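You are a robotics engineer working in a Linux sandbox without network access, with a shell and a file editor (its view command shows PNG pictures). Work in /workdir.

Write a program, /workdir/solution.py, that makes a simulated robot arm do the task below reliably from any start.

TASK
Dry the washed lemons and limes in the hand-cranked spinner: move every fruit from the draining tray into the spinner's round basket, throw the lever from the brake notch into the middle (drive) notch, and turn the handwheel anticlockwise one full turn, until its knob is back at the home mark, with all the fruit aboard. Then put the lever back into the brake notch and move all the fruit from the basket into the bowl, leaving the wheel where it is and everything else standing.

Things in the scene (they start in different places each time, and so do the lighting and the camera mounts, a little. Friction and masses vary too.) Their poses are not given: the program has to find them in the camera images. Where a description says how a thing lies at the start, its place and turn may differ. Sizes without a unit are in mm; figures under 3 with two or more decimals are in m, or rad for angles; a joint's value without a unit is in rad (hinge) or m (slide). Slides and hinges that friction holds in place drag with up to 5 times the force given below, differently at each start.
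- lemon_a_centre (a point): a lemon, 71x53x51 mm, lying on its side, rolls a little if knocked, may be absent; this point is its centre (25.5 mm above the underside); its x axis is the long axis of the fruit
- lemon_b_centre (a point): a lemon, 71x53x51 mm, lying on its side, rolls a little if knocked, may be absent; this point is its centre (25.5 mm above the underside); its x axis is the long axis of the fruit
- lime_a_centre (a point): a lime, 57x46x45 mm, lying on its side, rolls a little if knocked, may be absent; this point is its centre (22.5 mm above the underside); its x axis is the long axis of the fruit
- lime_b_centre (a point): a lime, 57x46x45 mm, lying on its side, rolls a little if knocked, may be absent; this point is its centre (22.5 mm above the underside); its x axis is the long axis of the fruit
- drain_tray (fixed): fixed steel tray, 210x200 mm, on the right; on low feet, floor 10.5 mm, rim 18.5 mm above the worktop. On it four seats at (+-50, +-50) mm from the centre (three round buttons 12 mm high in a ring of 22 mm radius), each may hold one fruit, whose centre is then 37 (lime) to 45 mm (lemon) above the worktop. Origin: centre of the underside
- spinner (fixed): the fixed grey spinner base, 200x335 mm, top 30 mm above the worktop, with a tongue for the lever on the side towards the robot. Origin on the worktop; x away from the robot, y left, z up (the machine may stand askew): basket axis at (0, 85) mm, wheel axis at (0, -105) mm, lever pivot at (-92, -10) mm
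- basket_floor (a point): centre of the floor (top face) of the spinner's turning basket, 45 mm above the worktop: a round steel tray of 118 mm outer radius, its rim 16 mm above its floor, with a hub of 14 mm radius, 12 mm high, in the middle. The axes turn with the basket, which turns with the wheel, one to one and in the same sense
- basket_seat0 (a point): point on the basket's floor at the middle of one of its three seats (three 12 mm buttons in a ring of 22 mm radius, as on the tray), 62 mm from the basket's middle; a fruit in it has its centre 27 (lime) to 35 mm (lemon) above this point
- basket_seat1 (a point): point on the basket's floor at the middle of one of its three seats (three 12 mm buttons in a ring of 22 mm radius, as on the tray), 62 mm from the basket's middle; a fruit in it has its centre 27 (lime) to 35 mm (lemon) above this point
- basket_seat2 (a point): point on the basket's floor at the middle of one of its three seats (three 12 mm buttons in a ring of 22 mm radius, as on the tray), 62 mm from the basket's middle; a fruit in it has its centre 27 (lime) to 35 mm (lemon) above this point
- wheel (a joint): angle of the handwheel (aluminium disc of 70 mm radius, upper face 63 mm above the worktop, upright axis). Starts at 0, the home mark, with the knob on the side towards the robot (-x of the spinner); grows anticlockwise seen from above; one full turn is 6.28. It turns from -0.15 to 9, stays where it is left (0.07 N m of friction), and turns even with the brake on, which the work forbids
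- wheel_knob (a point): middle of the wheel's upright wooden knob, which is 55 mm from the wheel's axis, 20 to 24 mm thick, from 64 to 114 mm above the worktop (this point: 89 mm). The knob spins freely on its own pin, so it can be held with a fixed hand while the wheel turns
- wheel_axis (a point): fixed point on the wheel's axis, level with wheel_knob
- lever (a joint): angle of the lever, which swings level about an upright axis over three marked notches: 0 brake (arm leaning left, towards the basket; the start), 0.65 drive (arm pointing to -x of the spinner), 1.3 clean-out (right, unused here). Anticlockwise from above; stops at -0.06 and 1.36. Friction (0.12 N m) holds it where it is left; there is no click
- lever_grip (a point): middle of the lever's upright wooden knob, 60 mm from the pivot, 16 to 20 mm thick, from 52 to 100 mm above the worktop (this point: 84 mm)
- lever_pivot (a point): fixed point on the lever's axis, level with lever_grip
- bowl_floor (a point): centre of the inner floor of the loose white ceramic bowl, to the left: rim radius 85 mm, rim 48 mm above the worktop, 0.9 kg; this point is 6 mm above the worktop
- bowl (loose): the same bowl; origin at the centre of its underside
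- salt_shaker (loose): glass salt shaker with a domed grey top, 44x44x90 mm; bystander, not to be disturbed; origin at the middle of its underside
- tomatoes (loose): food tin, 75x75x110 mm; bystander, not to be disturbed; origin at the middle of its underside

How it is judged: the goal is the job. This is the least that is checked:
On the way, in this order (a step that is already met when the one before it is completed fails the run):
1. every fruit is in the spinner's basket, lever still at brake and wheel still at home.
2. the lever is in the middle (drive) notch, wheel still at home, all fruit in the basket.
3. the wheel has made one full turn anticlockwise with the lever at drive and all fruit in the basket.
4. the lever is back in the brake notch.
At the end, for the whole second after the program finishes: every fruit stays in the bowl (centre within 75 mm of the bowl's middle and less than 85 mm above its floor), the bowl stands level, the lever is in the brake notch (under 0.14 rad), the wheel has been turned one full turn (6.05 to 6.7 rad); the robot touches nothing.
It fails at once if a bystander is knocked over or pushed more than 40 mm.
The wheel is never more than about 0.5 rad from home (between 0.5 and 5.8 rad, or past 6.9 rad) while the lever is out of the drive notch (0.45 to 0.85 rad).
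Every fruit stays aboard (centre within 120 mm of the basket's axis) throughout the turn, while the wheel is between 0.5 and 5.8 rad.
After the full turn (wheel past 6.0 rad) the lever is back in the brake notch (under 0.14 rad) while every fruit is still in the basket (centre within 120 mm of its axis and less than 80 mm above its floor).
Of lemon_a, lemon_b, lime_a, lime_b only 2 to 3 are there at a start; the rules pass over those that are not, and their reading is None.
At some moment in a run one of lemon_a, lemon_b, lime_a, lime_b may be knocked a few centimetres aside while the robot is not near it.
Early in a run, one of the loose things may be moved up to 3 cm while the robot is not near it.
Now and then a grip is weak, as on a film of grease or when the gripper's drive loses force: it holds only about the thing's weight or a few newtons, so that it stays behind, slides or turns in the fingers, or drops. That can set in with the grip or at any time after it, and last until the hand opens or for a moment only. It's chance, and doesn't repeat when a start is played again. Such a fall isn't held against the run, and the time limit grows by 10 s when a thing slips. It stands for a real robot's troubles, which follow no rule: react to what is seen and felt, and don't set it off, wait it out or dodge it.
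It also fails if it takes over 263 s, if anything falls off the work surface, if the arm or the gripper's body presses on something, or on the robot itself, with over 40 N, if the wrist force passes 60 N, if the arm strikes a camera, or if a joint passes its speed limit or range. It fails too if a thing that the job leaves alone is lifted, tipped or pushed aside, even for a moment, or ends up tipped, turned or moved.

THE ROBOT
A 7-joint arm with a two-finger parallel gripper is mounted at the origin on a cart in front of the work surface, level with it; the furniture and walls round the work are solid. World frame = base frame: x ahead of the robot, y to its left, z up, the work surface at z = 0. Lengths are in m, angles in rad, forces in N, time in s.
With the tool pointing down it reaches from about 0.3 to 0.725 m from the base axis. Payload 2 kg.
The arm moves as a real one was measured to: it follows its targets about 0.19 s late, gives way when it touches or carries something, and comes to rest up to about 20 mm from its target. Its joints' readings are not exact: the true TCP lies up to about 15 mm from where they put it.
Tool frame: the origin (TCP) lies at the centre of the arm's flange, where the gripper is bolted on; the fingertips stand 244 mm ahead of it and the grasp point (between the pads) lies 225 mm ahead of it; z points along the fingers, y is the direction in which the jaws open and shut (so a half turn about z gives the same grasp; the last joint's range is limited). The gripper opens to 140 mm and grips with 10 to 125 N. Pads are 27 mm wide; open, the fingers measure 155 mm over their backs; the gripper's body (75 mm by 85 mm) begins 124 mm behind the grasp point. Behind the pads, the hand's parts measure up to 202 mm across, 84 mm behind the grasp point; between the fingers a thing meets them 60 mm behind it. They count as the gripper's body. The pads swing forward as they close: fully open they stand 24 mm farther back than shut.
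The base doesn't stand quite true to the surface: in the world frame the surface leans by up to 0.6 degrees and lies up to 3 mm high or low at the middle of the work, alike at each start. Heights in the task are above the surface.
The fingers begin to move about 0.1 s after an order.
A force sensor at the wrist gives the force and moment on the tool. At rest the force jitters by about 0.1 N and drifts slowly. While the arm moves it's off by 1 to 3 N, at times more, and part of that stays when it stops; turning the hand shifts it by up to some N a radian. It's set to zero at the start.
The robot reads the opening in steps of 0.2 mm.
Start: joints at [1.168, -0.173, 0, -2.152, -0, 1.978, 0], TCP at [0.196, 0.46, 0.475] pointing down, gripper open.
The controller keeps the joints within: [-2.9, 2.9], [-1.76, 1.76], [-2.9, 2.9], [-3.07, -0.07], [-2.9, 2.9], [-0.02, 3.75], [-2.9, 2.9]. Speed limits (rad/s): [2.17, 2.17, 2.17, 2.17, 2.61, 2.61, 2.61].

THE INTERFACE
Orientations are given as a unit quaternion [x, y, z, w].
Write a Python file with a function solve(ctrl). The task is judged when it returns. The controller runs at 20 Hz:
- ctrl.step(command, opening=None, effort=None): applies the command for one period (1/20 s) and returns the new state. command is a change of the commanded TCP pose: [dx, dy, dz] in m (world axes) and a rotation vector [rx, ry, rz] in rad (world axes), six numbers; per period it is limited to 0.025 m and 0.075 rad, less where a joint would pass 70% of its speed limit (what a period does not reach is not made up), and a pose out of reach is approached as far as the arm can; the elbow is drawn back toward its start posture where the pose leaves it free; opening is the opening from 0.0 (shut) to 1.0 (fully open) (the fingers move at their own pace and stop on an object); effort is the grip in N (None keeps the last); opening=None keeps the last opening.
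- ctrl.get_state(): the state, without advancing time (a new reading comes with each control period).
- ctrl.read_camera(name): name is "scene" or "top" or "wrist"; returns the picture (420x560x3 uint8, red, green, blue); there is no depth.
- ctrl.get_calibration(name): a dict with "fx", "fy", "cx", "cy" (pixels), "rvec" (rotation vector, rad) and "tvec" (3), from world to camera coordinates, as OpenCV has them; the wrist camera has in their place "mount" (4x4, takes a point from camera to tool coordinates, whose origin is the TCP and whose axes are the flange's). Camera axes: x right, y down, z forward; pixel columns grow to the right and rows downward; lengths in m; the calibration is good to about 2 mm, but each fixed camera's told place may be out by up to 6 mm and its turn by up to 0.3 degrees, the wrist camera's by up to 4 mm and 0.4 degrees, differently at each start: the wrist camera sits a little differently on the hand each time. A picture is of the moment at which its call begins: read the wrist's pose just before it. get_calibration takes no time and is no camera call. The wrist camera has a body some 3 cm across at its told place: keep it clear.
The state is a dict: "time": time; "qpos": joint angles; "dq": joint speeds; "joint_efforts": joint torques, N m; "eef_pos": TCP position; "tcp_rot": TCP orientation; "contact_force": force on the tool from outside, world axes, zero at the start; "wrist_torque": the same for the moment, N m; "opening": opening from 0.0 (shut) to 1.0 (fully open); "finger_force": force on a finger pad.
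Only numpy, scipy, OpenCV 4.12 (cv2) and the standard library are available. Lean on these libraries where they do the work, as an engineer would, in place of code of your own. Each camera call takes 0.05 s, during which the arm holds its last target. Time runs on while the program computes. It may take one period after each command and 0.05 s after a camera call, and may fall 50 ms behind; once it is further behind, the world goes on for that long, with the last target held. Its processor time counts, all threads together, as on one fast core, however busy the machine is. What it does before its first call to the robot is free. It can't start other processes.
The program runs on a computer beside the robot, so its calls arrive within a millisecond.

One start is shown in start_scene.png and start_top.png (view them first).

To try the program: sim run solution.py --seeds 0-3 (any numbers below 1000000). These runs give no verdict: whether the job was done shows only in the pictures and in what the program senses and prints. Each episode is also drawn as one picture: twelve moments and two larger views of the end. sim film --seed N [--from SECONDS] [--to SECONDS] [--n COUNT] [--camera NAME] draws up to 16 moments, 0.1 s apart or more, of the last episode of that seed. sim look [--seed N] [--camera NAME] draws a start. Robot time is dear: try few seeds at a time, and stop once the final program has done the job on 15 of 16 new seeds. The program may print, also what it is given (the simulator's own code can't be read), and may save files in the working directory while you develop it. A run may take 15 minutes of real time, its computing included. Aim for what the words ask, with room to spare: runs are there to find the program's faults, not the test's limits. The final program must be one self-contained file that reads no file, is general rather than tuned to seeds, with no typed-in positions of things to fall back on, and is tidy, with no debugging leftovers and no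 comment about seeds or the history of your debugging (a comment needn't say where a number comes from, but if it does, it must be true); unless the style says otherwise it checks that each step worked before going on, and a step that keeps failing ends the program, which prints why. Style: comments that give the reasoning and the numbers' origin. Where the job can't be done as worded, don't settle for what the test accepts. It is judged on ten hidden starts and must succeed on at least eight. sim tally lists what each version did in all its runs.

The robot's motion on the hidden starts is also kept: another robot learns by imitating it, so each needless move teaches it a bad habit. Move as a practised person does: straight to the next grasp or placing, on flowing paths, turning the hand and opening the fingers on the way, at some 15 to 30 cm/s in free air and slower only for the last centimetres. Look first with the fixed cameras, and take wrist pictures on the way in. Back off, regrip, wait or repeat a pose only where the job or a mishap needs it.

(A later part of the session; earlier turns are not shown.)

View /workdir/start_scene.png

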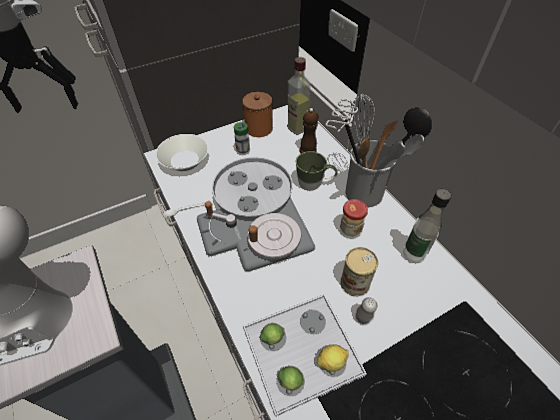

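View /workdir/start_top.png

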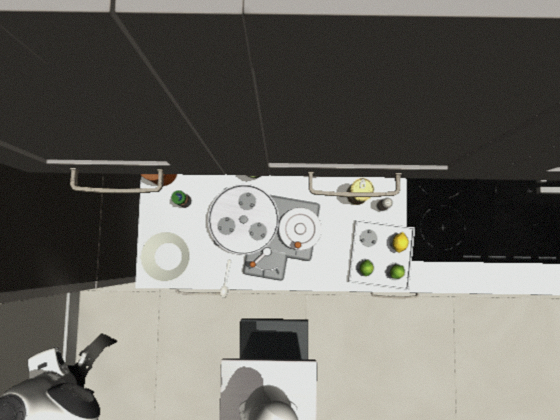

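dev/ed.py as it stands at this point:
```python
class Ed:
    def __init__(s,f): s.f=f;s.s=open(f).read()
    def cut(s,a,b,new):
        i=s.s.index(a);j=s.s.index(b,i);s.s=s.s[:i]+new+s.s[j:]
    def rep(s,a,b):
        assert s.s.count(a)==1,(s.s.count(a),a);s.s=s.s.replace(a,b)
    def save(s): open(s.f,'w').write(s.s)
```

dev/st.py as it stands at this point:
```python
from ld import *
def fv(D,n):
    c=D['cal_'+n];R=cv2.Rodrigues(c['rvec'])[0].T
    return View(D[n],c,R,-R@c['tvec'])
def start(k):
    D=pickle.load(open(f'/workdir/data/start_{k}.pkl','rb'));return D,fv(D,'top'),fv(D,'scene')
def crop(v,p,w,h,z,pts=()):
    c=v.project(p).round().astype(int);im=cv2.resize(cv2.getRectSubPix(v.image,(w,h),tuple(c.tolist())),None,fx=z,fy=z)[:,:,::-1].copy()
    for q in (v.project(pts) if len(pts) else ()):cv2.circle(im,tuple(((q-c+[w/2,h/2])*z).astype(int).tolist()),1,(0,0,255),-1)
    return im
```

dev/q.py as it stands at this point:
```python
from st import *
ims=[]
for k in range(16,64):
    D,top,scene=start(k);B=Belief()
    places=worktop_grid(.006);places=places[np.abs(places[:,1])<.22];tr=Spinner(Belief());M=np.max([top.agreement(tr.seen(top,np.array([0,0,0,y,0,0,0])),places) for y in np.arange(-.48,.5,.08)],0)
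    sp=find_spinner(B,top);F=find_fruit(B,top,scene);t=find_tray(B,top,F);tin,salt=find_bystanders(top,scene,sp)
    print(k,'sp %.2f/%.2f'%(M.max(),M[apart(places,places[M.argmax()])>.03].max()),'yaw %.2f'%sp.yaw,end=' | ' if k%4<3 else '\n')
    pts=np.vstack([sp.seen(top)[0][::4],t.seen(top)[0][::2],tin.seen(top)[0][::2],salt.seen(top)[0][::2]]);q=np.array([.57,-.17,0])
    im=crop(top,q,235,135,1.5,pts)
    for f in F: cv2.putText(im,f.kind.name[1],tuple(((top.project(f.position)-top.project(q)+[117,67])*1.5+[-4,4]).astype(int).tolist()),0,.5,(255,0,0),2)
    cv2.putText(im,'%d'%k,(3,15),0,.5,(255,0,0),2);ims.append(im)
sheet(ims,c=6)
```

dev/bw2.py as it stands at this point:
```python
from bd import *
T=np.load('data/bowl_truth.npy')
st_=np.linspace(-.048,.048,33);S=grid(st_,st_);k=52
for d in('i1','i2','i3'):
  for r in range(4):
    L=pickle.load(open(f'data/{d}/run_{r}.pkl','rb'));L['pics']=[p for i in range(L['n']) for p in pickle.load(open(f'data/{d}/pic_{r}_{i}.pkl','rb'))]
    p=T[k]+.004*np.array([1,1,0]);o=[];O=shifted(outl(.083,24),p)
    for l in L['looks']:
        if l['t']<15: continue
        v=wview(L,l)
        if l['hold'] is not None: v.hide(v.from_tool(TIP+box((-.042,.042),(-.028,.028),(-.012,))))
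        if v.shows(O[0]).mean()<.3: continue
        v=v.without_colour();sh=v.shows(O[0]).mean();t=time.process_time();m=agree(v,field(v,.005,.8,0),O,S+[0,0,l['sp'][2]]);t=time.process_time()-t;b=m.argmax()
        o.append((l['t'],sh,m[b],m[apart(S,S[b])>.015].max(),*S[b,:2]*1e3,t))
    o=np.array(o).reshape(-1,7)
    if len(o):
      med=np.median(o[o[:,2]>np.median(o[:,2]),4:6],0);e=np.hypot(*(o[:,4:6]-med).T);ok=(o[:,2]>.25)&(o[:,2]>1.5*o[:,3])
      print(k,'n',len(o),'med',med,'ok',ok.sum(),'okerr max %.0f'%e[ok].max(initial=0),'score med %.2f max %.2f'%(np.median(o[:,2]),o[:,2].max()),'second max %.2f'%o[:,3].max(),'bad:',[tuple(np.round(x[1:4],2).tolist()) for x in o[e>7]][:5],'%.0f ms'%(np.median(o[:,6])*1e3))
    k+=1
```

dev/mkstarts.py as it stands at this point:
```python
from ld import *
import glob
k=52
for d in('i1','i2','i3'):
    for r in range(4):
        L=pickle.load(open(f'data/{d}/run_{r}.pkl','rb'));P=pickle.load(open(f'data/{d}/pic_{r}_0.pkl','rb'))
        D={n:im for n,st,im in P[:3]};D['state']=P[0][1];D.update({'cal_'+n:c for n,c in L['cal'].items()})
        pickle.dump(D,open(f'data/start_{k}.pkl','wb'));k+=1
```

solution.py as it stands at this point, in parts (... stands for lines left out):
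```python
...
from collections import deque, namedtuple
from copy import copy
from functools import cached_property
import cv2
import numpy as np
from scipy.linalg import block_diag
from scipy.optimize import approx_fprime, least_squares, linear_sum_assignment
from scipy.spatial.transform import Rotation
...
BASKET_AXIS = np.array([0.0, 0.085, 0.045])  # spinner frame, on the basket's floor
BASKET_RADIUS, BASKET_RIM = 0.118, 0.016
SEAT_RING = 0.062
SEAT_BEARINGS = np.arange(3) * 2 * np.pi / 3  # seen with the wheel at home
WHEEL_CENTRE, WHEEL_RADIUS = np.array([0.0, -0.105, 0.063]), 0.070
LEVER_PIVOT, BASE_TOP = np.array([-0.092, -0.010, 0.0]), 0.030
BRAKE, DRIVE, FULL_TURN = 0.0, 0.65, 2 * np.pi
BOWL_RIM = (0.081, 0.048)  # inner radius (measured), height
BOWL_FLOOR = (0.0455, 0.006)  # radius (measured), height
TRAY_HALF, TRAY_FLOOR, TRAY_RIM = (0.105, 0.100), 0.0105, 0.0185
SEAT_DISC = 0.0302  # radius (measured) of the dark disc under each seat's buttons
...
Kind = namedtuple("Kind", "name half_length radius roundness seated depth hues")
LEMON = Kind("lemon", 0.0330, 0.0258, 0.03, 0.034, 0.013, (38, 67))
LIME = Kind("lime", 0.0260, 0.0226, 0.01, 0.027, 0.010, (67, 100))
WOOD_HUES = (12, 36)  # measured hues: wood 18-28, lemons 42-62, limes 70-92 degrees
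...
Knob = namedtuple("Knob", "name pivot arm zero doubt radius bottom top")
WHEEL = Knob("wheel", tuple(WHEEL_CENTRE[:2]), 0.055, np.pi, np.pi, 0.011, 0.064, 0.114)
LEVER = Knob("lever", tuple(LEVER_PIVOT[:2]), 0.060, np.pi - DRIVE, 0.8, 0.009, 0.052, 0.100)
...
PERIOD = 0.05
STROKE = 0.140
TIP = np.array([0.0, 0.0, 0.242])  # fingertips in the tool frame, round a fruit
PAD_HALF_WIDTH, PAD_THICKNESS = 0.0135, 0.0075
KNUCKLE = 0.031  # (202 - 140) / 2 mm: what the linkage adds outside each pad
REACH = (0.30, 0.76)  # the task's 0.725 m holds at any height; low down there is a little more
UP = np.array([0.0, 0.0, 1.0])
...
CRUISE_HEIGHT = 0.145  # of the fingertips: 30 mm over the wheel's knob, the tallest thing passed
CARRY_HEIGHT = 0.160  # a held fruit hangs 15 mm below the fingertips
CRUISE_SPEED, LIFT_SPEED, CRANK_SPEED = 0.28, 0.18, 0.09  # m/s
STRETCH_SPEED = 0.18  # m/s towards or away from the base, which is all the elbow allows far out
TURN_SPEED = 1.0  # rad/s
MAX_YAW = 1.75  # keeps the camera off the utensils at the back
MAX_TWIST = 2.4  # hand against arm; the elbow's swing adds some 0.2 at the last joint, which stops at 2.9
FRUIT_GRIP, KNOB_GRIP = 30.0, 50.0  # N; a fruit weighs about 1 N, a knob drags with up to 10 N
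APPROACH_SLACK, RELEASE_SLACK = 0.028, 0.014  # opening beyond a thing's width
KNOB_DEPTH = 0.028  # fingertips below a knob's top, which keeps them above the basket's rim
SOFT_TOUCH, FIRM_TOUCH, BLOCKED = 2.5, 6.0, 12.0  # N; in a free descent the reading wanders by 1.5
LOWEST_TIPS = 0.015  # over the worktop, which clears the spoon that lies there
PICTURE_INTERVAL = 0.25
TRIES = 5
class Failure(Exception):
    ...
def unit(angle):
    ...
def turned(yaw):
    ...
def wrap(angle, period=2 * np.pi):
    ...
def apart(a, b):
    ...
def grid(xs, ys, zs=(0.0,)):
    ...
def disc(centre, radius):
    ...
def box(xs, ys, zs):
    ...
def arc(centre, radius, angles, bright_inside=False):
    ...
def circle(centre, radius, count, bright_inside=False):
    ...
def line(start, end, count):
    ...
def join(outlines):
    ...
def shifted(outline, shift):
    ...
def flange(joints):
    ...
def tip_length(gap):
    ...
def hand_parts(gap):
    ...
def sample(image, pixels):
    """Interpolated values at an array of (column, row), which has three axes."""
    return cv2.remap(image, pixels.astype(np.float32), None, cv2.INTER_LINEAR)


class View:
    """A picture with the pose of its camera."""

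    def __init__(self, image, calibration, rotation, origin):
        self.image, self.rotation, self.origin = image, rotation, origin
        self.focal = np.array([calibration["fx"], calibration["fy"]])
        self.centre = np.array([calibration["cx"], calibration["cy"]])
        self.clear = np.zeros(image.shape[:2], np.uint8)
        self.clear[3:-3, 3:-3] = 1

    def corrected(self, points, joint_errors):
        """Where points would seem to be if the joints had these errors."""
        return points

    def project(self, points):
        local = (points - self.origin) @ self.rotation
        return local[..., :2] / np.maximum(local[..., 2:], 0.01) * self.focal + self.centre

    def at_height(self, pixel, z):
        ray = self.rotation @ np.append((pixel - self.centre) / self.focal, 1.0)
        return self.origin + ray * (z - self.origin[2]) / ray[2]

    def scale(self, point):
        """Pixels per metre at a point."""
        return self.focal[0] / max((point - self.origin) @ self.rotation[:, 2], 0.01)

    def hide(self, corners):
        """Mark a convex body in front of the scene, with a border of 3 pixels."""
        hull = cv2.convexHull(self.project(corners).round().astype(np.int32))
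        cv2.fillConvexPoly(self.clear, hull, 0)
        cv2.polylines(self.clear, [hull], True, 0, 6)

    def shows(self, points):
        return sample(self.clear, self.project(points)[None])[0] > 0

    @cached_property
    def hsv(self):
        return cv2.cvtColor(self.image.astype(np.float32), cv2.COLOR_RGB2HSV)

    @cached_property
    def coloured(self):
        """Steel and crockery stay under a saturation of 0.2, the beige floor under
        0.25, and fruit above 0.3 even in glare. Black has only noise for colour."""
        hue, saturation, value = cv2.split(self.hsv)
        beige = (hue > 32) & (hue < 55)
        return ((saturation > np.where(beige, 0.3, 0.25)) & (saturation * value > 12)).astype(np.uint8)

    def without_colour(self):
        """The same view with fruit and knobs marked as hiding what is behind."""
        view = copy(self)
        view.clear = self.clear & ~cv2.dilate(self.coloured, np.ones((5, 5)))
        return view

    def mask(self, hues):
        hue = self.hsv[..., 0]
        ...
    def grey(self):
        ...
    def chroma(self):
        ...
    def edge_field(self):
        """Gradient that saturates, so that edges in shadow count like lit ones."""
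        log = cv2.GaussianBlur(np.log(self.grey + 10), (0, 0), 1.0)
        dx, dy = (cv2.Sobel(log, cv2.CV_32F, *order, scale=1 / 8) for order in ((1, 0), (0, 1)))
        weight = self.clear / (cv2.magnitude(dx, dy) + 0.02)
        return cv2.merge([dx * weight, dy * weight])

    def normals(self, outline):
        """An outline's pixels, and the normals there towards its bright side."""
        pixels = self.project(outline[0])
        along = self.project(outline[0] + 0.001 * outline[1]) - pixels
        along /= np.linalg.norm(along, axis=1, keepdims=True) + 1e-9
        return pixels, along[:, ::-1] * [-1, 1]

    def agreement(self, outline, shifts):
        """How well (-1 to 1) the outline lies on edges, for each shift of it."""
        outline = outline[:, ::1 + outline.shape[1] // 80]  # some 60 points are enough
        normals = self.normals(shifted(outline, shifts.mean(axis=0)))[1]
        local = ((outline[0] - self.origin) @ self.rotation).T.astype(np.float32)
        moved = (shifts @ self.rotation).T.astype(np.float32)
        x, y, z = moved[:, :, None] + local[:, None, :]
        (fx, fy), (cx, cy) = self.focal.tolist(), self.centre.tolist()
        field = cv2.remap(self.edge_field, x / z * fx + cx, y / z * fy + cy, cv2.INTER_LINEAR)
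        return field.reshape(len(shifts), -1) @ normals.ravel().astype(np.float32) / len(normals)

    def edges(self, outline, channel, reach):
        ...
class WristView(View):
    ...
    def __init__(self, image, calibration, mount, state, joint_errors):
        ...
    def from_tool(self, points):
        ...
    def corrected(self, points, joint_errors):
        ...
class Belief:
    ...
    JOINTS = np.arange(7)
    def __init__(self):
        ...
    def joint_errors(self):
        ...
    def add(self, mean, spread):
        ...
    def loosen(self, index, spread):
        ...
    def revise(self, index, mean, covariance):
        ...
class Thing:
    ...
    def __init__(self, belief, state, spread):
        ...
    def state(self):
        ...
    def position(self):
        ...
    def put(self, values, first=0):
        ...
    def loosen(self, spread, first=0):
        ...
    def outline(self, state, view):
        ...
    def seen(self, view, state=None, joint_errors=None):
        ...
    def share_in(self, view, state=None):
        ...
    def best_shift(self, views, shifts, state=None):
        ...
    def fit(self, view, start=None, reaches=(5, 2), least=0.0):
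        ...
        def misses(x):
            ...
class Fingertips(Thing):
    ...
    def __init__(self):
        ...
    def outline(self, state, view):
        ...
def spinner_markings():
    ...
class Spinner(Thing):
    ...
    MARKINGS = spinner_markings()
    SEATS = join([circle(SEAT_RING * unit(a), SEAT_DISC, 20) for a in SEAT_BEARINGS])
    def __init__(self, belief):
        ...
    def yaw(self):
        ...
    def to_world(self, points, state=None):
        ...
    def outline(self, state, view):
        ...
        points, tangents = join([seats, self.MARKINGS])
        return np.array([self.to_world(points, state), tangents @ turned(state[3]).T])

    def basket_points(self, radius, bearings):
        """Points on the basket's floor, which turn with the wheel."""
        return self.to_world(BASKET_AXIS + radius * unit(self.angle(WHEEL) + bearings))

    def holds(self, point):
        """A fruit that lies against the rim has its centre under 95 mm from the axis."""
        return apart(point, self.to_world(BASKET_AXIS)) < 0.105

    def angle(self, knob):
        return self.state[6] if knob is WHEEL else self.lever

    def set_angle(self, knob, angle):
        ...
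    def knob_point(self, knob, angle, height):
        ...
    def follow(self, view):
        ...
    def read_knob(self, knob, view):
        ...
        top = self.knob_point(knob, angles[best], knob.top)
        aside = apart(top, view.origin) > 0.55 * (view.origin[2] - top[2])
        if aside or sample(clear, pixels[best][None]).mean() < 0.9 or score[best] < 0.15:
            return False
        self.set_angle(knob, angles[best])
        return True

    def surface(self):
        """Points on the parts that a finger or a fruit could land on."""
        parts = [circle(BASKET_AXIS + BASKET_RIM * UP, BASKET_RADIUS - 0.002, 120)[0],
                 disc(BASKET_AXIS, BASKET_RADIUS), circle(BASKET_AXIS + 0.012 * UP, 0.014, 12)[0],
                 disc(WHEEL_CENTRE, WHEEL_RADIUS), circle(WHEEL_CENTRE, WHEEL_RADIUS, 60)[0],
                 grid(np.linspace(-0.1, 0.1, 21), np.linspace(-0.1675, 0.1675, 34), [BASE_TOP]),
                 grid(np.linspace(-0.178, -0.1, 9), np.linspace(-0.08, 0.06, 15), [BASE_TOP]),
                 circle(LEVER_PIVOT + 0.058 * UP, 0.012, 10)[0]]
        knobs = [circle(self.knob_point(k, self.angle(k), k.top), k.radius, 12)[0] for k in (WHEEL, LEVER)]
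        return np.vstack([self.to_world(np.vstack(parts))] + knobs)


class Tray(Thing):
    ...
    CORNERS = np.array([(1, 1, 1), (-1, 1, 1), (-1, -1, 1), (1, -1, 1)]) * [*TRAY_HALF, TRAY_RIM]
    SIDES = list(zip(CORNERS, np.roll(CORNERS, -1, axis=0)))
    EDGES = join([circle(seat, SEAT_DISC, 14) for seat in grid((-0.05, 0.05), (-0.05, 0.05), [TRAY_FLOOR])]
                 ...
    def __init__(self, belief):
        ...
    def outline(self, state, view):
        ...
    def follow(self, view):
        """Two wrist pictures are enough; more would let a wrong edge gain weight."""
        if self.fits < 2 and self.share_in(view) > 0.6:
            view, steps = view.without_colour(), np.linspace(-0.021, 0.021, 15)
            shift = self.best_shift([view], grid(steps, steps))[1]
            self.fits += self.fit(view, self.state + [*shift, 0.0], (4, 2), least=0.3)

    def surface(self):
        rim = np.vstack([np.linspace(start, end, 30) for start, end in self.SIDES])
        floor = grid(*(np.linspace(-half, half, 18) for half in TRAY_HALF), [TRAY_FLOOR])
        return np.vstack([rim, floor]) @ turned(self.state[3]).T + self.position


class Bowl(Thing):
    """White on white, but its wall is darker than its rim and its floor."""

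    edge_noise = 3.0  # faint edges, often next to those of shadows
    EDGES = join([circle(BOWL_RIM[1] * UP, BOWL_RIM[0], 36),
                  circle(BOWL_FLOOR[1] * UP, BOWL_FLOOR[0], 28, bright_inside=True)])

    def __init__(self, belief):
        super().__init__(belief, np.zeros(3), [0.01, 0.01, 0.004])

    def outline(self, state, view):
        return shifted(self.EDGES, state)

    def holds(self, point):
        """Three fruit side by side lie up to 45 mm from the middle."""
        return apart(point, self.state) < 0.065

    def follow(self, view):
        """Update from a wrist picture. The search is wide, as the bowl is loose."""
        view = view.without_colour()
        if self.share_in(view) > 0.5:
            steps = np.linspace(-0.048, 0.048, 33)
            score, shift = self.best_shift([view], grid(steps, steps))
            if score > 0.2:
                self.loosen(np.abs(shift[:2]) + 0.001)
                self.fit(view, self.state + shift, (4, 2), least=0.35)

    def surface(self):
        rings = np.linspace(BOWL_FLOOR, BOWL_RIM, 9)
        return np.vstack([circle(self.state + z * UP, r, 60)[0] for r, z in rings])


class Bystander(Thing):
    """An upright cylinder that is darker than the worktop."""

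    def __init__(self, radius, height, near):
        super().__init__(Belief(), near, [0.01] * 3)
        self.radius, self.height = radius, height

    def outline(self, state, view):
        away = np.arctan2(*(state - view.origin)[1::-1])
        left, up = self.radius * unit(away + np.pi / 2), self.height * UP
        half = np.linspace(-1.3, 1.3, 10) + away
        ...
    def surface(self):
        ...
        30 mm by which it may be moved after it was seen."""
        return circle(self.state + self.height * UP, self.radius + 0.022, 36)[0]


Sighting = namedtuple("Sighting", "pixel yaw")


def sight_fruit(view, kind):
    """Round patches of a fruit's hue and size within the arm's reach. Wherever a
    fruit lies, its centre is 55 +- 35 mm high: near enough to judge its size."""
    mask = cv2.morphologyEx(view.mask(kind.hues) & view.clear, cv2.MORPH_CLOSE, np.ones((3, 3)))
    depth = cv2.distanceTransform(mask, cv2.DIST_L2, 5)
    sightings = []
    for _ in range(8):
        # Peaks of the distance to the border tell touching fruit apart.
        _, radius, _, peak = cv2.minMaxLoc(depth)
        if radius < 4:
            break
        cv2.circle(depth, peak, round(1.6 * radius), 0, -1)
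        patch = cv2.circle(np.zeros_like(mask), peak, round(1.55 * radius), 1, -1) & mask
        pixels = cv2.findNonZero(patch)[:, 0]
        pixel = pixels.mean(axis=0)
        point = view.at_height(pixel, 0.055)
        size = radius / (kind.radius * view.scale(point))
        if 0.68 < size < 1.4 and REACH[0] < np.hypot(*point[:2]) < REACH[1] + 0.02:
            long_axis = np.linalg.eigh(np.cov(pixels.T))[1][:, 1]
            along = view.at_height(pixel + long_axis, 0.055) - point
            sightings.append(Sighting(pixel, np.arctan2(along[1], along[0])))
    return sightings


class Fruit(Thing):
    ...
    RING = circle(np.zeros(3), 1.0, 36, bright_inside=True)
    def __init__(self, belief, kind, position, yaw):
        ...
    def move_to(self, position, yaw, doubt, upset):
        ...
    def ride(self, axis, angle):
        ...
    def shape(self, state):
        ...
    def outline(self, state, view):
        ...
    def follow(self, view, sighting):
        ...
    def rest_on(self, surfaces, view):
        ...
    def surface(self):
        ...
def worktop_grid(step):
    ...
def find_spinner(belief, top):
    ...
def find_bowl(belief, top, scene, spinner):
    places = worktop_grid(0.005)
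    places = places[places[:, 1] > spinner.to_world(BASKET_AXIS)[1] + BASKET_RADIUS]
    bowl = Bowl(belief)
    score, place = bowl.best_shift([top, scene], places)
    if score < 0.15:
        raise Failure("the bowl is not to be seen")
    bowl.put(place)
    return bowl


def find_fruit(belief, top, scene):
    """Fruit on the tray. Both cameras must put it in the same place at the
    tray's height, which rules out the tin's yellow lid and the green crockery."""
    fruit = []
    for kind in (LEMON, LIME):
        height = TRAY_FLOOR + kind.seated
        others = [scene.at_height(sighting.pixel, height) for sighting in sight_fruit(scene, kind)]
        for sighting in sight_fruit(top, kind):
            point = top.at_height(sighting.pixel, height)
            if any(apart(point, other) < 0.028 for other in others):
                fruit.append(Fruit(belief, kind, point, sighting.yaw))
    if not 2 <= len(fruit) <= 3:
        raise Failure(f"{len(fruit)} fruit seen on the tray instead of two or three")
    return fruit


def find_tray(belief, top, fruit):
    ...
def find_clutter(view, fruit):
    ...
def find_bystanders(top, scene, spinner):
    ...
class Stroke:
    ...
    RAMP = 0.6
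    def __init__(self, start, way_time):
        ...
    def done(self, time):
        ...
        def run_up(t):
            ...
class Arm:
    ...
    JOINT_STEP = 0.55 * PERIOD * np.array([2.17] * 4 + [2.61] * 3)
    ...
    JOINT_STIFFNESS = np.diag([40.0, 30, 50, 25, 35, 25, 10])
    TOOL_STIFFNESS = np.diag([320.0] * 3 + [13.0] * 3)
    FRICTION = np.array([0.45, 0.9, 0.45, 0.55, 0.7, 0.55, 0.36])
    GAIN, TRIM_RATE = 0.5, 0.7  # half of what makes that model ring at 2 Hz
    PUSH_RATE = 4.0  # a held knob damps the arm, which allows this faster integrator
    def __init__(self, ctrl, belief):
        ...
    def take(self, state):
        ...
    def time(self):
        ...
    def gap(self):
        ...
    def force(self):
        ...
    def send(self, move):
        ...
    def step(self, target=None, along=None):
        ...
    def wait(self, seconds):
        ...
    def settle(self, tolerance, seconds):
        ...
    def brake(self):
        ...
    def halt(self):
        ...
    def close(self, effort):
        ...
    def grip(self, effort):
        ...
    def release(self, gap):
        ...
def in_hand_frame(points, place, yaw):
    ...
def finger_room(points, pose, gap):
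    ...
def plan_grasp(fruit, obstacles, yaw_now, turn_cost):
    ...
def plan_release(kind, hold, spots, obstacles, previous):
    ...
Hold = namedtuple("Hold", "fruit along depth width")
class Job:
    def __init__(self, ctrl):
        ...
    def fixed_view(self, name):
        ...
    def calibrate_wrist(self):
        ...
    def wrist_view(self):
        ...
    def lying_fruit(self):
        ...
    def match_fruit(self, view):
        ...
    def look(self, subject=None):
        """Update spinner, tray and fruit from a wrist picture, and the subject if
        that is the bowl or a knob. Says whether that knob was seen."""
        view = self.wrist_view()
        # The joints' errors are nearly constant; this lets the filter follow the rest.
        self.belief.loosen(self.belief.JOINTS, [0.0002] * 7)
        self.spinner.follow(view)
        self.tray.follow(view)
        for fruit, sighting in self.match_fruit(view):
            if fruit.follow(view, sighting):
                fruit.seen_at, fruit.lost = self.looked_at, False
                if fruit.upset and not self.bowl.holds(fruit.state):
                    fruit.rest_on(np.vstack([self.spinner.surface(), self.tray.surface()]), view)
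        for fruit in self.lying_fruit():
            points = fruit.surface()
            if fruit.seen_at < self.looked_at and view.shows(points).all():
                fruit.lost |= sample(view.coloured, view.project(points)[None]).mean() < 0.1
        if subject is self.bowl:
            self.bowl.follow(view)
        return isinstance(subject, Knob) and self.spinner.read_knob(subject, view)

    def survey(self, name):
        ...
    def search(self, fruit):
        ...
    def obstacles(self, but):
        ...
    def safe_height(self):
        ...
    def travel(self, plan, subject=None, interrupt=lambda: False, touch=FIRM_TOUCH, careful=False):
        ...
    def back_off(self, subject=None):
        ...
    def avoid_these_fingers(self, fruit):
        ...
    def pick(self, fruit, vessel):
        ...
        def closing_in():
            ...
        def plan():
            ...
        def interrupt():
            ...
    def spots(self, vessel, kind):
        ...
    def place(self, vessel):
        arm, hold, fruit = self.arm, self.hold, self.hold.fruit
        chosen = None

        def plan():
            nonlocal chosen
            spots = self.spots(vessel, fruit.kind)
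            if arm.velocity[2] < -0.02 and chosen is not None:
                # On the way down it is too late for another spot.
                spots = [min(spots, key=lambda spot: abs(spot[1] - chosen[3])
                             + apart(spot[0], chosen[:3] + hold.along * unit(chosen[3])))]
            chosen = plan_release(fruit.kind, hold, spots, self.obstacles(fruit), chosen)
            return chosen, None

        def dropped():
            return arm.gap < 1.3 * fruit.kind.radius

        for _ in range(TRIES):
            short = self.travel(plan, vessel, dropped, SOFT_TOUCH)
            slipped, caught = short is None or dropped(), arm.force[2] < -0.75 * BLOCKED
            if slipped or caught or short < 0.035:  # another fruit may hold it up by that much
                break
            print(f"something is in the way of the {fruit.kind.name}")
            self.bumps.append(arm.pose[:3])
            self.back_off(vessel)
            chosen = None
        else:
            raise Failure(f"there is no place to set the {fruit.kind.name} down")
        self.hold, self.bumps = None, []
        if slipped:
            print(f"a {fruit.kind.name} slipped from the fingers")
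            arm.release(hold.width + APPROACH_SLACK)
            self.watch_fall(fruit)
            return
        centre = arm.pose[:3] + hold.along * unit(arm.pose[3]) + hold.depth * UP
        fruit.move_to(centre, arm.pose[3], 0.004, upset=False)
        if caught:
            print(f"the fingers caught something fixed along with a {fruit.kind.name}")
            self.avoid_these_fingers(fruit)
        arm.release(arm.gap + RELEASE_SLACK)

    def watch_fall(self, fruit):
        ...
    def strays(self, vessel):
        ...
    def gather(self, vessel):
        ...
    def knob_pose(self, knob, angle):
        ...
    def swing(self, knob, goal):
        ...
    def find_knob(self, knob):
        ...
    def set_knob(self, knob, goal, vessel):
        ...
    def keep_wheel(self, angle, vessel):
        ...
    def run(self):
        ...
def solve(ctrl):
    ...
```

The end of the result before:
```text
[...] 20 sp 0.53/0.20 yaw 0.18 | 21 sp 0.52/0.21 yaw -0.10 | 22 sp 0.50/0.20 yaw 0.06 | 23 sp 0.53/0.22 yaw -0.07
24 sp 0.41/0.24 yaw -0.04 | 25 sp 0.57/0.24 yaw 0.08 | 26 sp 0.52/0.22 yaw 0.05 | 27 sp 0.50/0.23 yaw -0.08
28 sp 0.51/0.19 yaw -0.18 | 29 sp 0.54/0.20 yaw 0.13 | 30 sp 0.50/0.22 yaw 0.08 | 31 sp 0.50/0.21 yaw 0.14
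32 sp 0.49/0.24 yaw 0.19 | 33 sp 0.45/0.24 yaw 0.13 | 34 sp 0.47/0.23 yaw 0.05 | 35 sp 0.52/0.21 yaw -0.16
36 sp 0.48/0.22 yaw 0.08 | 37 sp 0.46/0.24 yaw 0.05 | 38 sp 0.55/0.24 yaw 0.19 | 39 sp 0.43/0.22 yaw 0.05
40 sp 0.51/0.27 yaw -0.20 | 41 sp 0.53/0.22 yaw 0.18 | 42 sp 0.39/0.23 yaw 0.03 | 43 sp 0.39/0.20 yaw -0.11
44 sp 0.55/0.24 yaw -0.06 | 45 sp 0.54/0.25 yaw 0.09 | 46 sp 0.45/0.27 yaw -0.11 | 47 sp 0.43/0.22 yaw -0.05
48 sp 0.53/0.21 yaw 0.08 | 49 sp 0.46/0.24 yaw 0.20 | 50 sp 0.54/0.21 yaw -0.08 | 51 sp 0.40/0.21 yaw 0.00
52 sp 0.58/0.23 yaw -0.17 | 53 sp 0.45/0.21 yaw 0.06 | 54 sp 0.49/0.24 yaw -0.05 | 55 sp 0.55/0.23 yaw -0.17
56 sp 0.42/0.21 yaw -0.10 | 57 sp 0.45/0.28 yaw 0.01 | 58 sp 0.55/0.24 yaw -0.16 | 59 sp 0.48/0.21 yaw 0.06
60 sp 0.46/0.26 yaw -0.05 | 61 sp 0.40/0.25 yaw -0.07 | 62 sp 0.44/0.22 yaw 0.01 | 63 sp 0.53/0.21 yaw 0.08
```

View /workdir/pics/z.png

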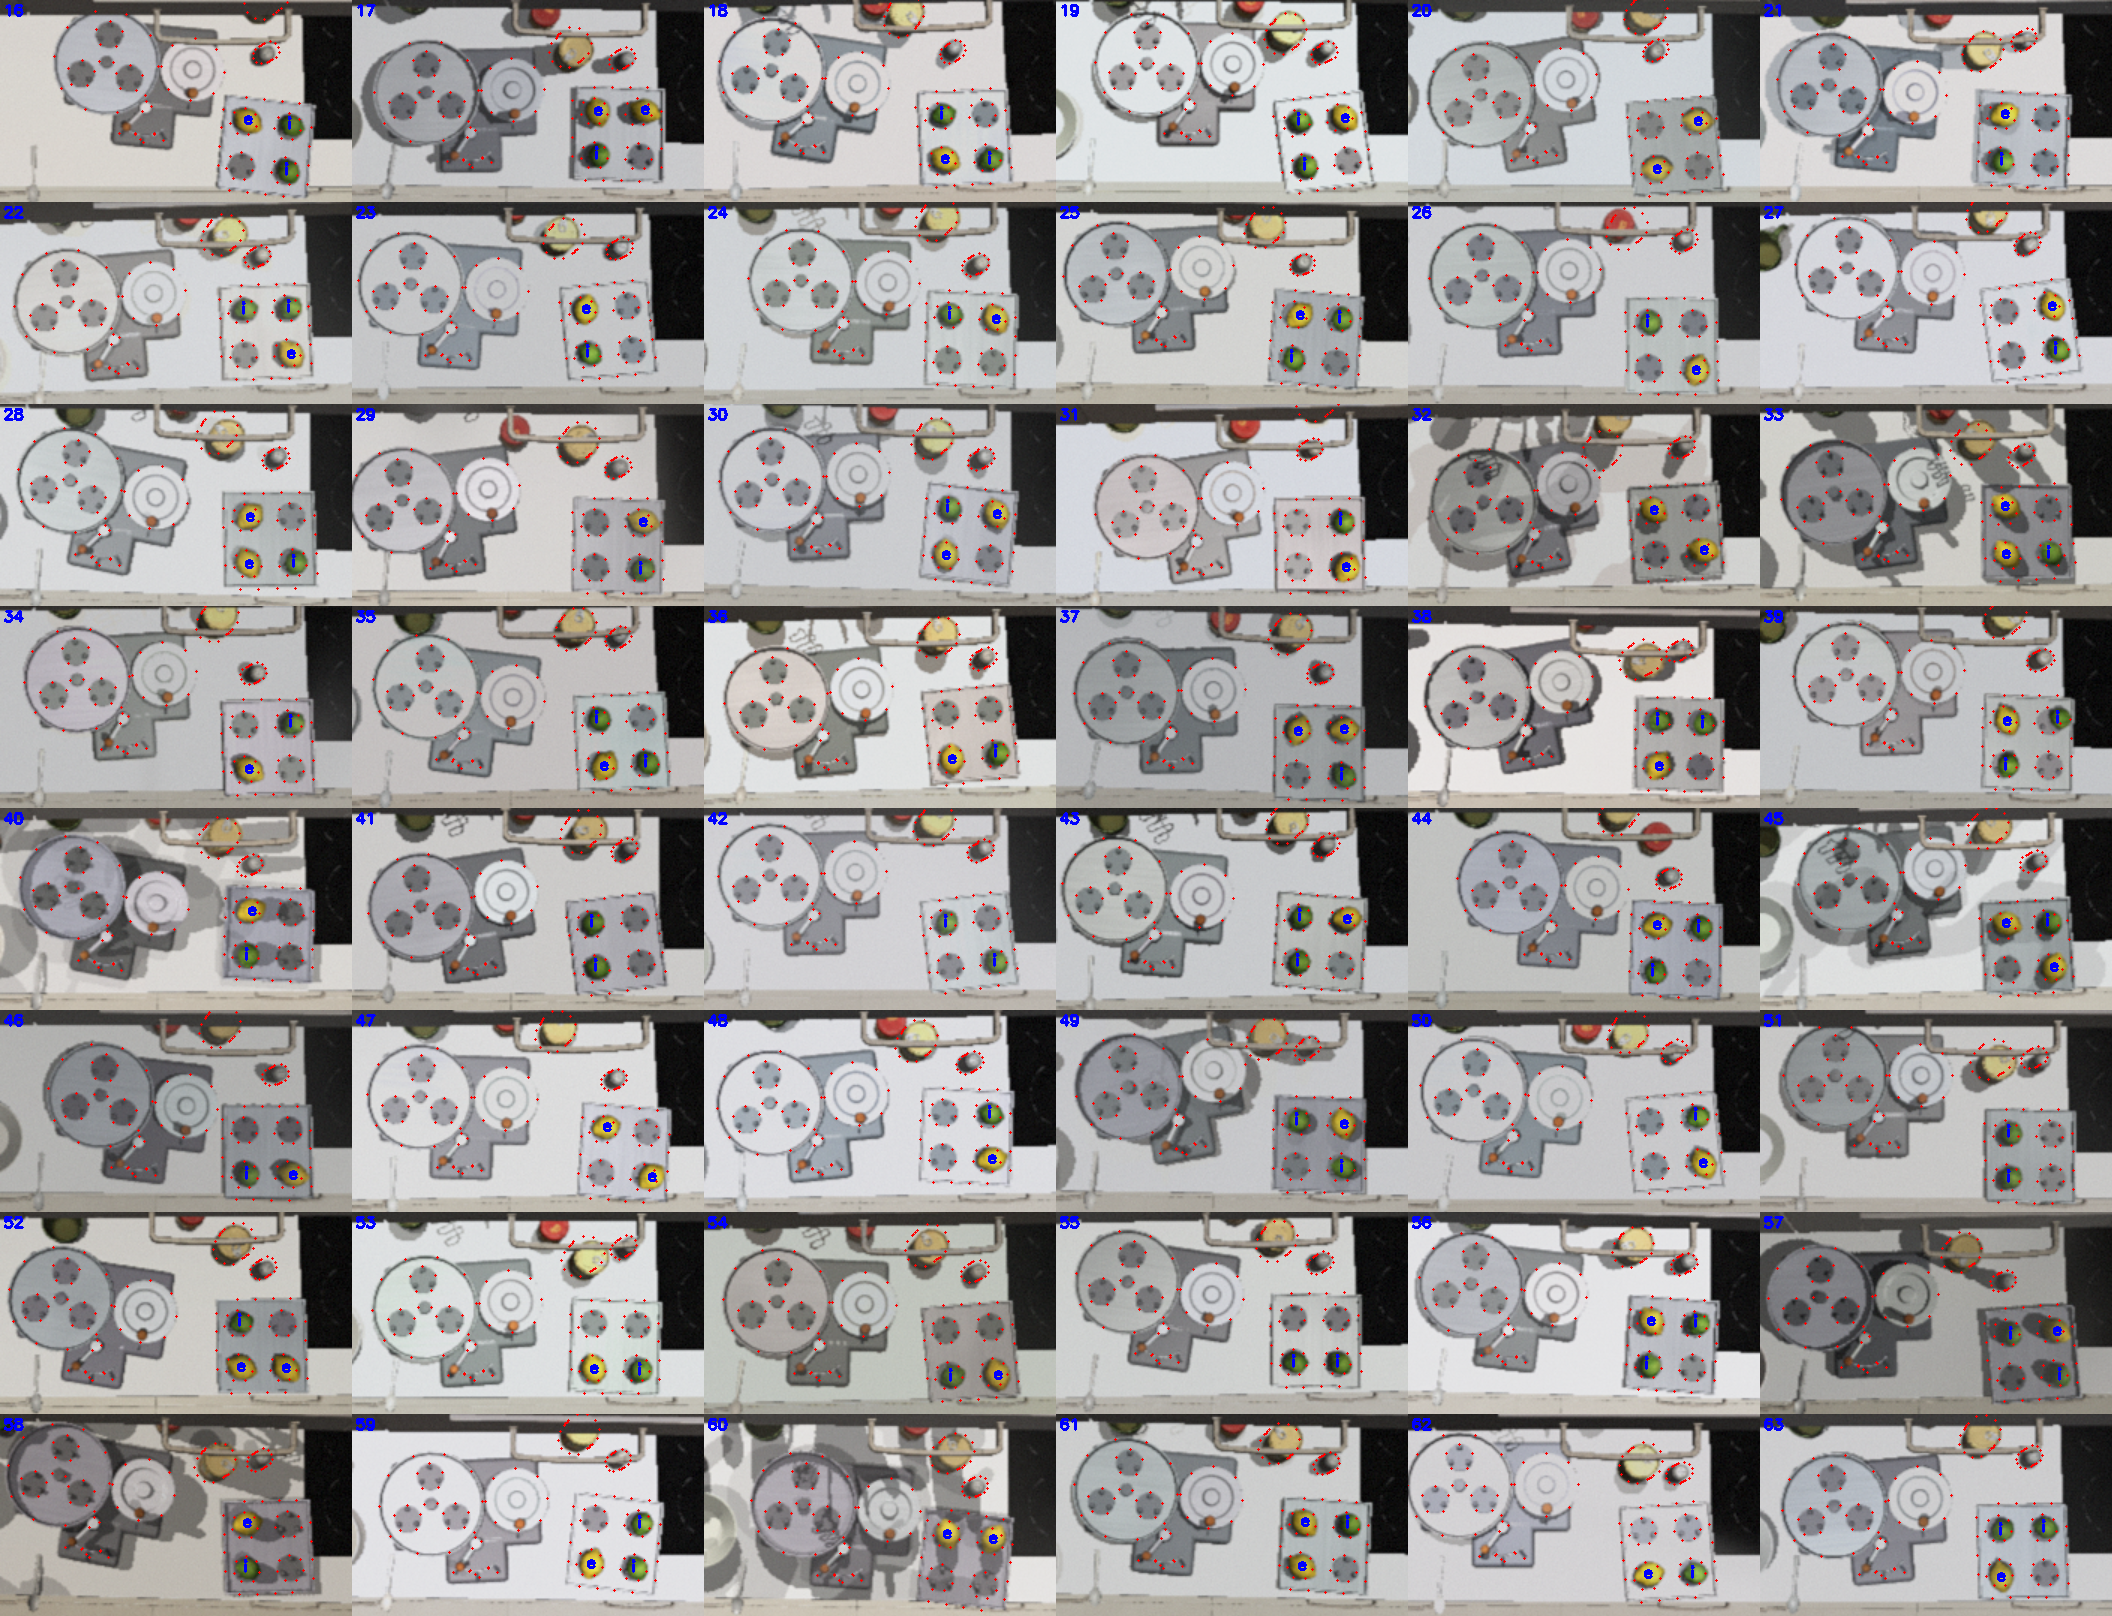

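```bash
cd /workdir && export OMP_NUM_THREADS=1 OPENBLAS_NUM_THREADS=1 && cat > dev/p8.py <<'E'
from ed import Ed
e=Ed('/workdir/solution.py')
e.rep('''    def normals(self, outline):''','''    @cached_property
    def line_field(self):
        """The same over all colours, with the gradient's angle doubled, so that it
        does not matter which side is the brighter. Steps of 2 % already count."""
        log = cv2.GaussianBlur(cv2.LUT(self.image, np.log(np.arange(10, 266, dtype=np.float32))), (5, 5), 0.8)
        dx, dy = (cv2.Sobel(log, cv2.CV_32F, *order, scale=1 / 8) for order in ((1, 0), (0, 1)))
        xx, yy, xy = (cv2.transform(product, np.full((1, 3), 1 / 3)) for product in (dx * dx, dy * dy, dx * dy))
        weight = self.clear / (xx + yy + 0.005 ** 2)
        return cv2.merge([(xx - yy) * weight, 2 * xy * weight])

    def normals(self, outline):''')
e.rep("xx, yy, xy = (cv2.transform(product, np.full((1, 3), 1 / 3)) for product in (dx * dx, dy * dy, dx * dy))",
      "xx, yy, xy = (cv2.transform(p, np.full((1, 3), 1 / 3)) for p in (dx * dx, dy * dy, dx * dy))")
e.rep("def agreement(self, outline, shifts):","def agreement(self, outline, shifts, either_side=False):")
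e.rep('''        local = ((outline[0] - self.origin) @ self.rotation).T.astype(np.float32)
''','''        if either_side:
            normals = np.column_stack([normals[:, 0] ** 2 - normals[:, 1] ** 2, 2 * normals.prod(axis=1)])
        local = ((outline[0] - self.origin) @ self.rotation).T.astype(np.float32)
''')
e.rep('''        field = cv2.remap(self.edge_field, x / z * fx + cx, y / z * fy + cy, cv2.INTER_LINEAR)
''','''        field = cv2.remap(self.line_field if either_side else self.edge_field,
                          x / z * fx + cx, y / z * fy + cy, cv2.INTER_LINEAR)
''')
e.cut('class Bowl(Thing):','    def surface(self):\n        rings','''class Bowl(Thing):
    """White on white. The light decides whether its wall looks darker or brighter
    than the worktop, so its edges are matched either way round."""

    EDGES = join([circle(BOWL_RIM[1] * UP, BOWL_RIM[0] + 0.002, 48),  # the middle of a 4 mm lip
                  circle(BOWL_FLOOR[1] * UP, BOWL_FLOOR[0], 24)])

    def __init__(self, belief):
        super().__init__(belief, np.zeros(3), [0.01] * 3)
        self.confirmed = False

    def outline(self, state, view):
        return shifted(self.EDGES, state)

    def holds(self, point):
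        """Three fruit side by side lie up to 45 mm from the middle."""
        return apart(point, self.state) < 0.065

    def clear_shift(self, view, shifts):
        """The shift that stands out, or None. Shadows and other things score up to
        0.4 as well, but never far ahead of the next best place."""
        score = view.agreement(self.seen(view), shifts, either_side=True)
        best = shifts[score.argmax()]
        return best if score.max() > max(0.25, 1.5 * score[apart(shifts, best) > 0.02].max()) else None

    def follow(self, view, height):
        """Update from a wrist picture. The search covers the fixed cameras' error
        and the 30 mm by which the bowl may be moved."""
        self.put([height], first=2)
        if self.share_in(view) > 0.4:
            steps = np.linspace(-0.051, 0.051, 35)
            shift = self.clear_shift(view.without_colour(), grid(steps, steps))
            if shift is not None:
                self.put(self.state + (0.5 * shift if self.confirmed else shift))  # averages the scatter
                self.confirmed = True

''')
e.cut('''    score, place = bowl.best_shift([top, scene], places)''','def find_fruit','''    for view in (top, scene):
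        place = bowl.clear_shift(view, places)
        if place is not None:
            bowl.put(place)
            return bowl
    raise Failure("the bowl is not to be seen")


''')
e.rep('''    def holds(self, point):
        """A fruit that lies against''','''    def worktop_height(self, point):
        normal = self.to_world(UP) - self.position
        return self.state[2] - normal[:2] @ (point[:2] - self.state[:2])

    def holds(self, point):
        """A fruit that lies against''')
e.rep("self.bowl.follow(view)","self.bowl.follow(view, self.spinner.worktop_height(self.bowl.state))")
e.rep('''        centre = arm.pose[:3] + hold.along * unit(arm.pose[3]) + hold.depth * UP
''','''        if vessel is self.bowl and not (caught or self.bowl.confirmed):
            raise Failure("the wrist camera does not find the bowl where the fixed cameras saw it")
        centre = arm.pose[:3] + hold.along * unit(arm.pose[3]) + hold.depth * UP
''')
e.save()
E
cd dev && python3 p8.py && cd .. && cat > dev/q.py <<'E'
from st import *
T=np.load('data/bowl_truth.npy')+[.002,.002,0];R=[];SZ=[];PD=[]
for k in range(64):
    D,top,scene=start(k);B=Belief();sp=find_spinner(B,top)
    t=time.process_time();b=find_bowl(B,top,scene,sp);t=time.process_time()-t
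    places=worktop_grid(0.005);places=places[places[:,1]>sp.to_world(BASKET_AXIS)[1]+BASKET_RADIUS];b0=Bowl(B);r=[]
    for v in(top,scene):
        s=v.agreement(b0.seen(v),places,True);p=places[s.argmax()];r+=[s.max(),s.max()/s[apart(places,p)>.02].max(),apart(p,T[k])*1e3]
    R.append(r+[apart(b.state,T[k])*1e3,t*1e3])
    for f in find_fruit(B,top,scene):
        PD.append(min(apart(f.state,scene.at_height(s.pixel,f.state[2])) for s in sight_fruit(scene,f.kind)))
        z=[]
        for v in(top,scene):
            m=cv2.morphologyEx(v.mask(f.kind.hues)&v.clear,cv2.MORPH_CLOSE,np.ones((3,3)));d=cv2.distanceTransform(m,cv2.DIST_L2,5);x,y=v.project(f.position).round().astype(int)
            z.append(d[y-7:y+8,x-7:x+8].max()/(f.kind.radius*v.scale(v.at_height(np.array([x,y]),.055))))
        SZ.append(z+[k])
R=np.array(R);np.set_printoptions(precision=2);print(R.min(0),R.max(0));print(R[np.argsort(R[:,1])[:4]]);print(R[np.argsort(R[:,4])[:4]])
SZ=np.array(SZ);print('pair',np.sort(PD)[-5:]*1e3,'size',SZ[np.argsort(SZ[:,:2].min(1))[:8]],SZ.max(0))
E
python3 dev/q.py
```

```text
[ 0.51  1.5   0.    0.61  1.54  0.    0.   13.71] [ 0.95  3.22 13.45  0.93  2.77 13.89 13.45 39.62]
[[ 0.51  1.5  10.05  0.62  1.58  6.4   6.4  25.63]
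 [ 0.8   1.64  3.61  0.78  2.27  3.61  3.61 14.82]
 [ 0.87  1.69  8.    0.78  2.08  2.    8.   18.1 ]
 [ 0.85  1.76  3.16  0.87  2.23  6.71  3.16 19.02]]
[[ 0.8   1.92  5.1   0.76  1.54  1.    5.1  19.34]
 [ 0.79  1.81  3.16  0.75  1.54  2.24  3.16 17.  ]
 [ 0.51  1.5  10.05  0.62  1.58  6.4   6.4  25.63]
 [ 0.88  2.64  6.08  0.61  1.62  4.12  6.08 16.84]]
pair [16.23 16.27 16.98 18.22 19.17] size [[ 0.73  0.95 57.  ]
 [ 0.79  1.01 57.  ]
 [ 0.97  0.8  38.  ]
 [ 0.93  0.8  43.  ]
 [ 0.97  0.82 59.  ]
 [ 0.96  0.84 25.  ]
 [ 0.84  0.96 46.  ]
 [ 0.94  0.85 49.  ]] [ 1.08  1.09 63.  ]
```

```bash
cd /workdir && export OMP_NUM_THREADS=1 OPENBLAS_NUM_THREADS=1 && cat > dev/p9.py <<'E'
from ed import Ed
e=Ed('/workdir/solution.py')
e.rep("1.5 * score[apart(shifts, best) > 0.02].max()","1.5 * score[apart(shifts, best) > 0.03].max()")
e.rep("def sight_fruit(view, kind):","def sight_fruit(view, kind, smallest=0.68):")
e.rep("if 0.68 < size < 1.4","if smallest < size < 1.4")
e.rep('''    tray's height, which rules out the tin's yellow lid and the green crockery."""''','''    tray's height, which rules out the tin's yellow lid and the green crockery, and
    so allows for small patches: lit from one side, a lime shows 0.7 of its size."""''')
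e.rep("sight_fruit(scene, kind)]","sight_fruit(scene, kind, 0.55)]")
e.rep("in sight_fruit(top, kind):","in sight_fruit(top, kind, 0.55):")
e.save()
E
cd dev && python3 p9.py && cd .. && cat > dev/q.py <<'E'
from st import *
import solution_v3 as old
T=np.load('data/bowl_truth.npy')+[.002,.002,0];H={'lemon':[],'lime':[]};R=[]
for k in range(64):
    D,top,scene=start(k);B=Belief();sp=find_spinner(B,top);b=find_bowl(B,top,scene,sp);F=find_fruit(B,top,scene);F0=old.find_fruit(old.Belief(),top,scene)
    if len(F)!=len(F0) or apart(b.state,T[k])>.015: print('differs',k)
    places=worktop_grid(0.005);places=places[places[:,1]>sp.to_world(BASKET_AXIS)[1]+BASKET_RADIUS];b0=Bowl(B);r=[]
    for v in(top,scene):
        s=v.agreement(b0.seen(v),places,True);p=places[s.argmax()];r+=[s.max()/s[apart(places,p)>.03].max()]
    R.append(r)
    for f in F:
        for v in(top,scene):
            x,y=v.project(f.position).round().astype(int);h=v.hsv[y-5:y+6,x-5:x+6].reshape(-1,3);H[f.kind.name].append([*np.percentile(h[:,0],[10,50,90]),np.median(h[:,1]),np.median(h[:,1]*h[:,2])])
for n,h in H.items():print(n,np.min(h,0),np.max(h,0))
print(np.sort(R,0)[:3].round(2).tolist())
E
python3 dev/q.py
```

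```text
lemon [43.  45.5 47.3  0.4 56. ] [ 53.9  60.6  62.1   0.7 155. ]
lime [69.8 72.5 78.2  0.3 35. ] [ 84.   90.  260.    0.6  98. ]
[[1.5, 1.5399999618530273], [1.6399999856948853, 1.5399999618530273], [1.690000057220459, 1.5800000429153442]]
```

```bash
cd /workdir && export OMP_NUM_THREADS=1 OPENBLAS_NUM_THREADS=1 && cat > dev/p10.py <<'E'
from ed import Ed
e=Ed('/workdir/solution.py')
e.cut('''    def clear_shift(self''','''    def follow(self, view, height)''','')
e.cut('''        self.put([height], first=2)
        if self.share_in(view) > 0.4:''','''    def surface(self):\n        rings''','''        self.put([height], first=2)
        if self.share_in(view) < 0.4:
            return
        steps = np.linspace(-0.051, 0.051, 35)
        shifts = grid(steps, steps)
        score = view.without_colour().agreement(self.seen(view), shifts, either_side=True)
        shift = shifts[score.argmax()]
        # Shadows score up to 0.4 as well, but never far ahead of the next best place.
        if score.max() > max(0.25, 1.5 * score[apart(shifts, shift) > 0.015].max()):
            self.put(self.state + (0.5 * shift if self.confirmed else shift))  # averages the scatter
            self.confirmed = True

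''')
e.cut('''    for view in (top, scene):
        place = bowl.clear''','def find_fruit','''    scores = [view.agreement(bowl.seen(view), places, either_side=True) for view in (top, scene)]

    def support(place):
        """From both cameras, whose errors put the bowl up to 25 mm apart."""
        return np.mean([score[apart(places, place) < 0.025].max() for score in scores])

    bowl.put(max((places[score.argmax()] for score in scores), key=support))
    if support(bowl.state) < 0.35:  # it is over 0.5 even where the light burns the bowl out
        raise Failure("the bowl is not to be seen")
    return bowl


''')
e.save()
E
cd dev && python3 p10.py && cd .. && cat > dev/q.py <<'E'
from st import *
T=np.load('data/bowl_truth.npy')+[.002,.002,0];E=[]
for k in range(64):
    D,top,scene=start(k);B=Belief();sp=find_spinner(B,top);b=find_bowl(B,top,scene,sp);E.append(apart(b.state,T[k]))
print('start',np.sort(E)[-4:]*1e3)
k=52
for d in('i1','i2','i3'):
  for r in range(4):
    L=pickle.load(open(f'data/{d}/run_{r}.pkl','rb'));L['pics']=[p for i in range(L['n']) for p in pickle.load(open(f'data/{d}/pic_{r}_{i}.pkl','rb'))]
    D,top,scene=start(k);B=Belief();sp=find_spinner(B,top);b=find_bowl(B,top,scene,sp);o=[];tt=[]
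    for l in L['looks']:
        if l['sp'][6]<6 or l['lever']>.1: continue
        v=wview(L,l);B.mean[:7]=l['dq'];sp.put(l['sp'])
        if l['hold'] is not None: v.hide(v.from_tool(TIP+box((-.042,.042),(-.028,.028),(-.012,))))
        v.coloured;t=time.process_time();b.follow(v,sp.worktop_height(b.state));tt.append(time.process_time()-t)
        o.append((l['t'],b.confirmed,*b.state*1e3,*l['bowl']*1e3,l['hold'] is not None))
    if o:
        o=np.array(o);c=o[o[:,1]>0];print(k,'first hold %.1f confirmed %.1f'%(o[o[:,-1]>0][0,0],c[0,0]),'new',c[-1,2:5],'range',np.ptp(c[:,2:4],axis=0),'old',c[-1,5:8],'%.0f ms'%(max(tt)*1e3))
    k+=1
E
python3 dev/q.py
```

```text
start [10.2 12.4 13.5 13.9]
54 first hold 55.1 confirmed 53.4 new [517.5 332.   -0.5] range [3.  1.5] old [517.1 332.7  -2.7] 16 ms
55 first hold 44.9 confirmed 42.6 new [515.  348.5  -1.2] range [6.  4.5] old [514.4 347.4  -2.9] 18 ms
58 first hold 41.0 confirmed 38.9 new [620.  331.5  -0.1] range [1.5 1.5] old [620.4 332.8  -2.6] 14 ms
59 first hold 46.8 confirmed 44.6 new [528.  286.   -1.4] range [3.  1.5] old [527.5 286.1  -3.8] 16 ms
60 first hold 34.2 confirmed 31.7 new [547.5 223.    0.5] range [1.5 0. ] old [549.9 223.7  -1.5] 13 ms
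61 first hold 42.7 confirmed 41.0 new [464.  277.5  -1.1] range [4.5 1.5] old [463.9 277.7  -3.1] 18 ms
62 first hold 47.3 confirmed 44.7 new [585.5 347.   -0.8] range [3.  4.5] old [510. 235.   0.] 20 ms
63 first hold 55.7 confirmed 52.3 new [509.  266.    1.2] range [4.5 4.5] old [507.8 267.5   0.4] 15 ms
```

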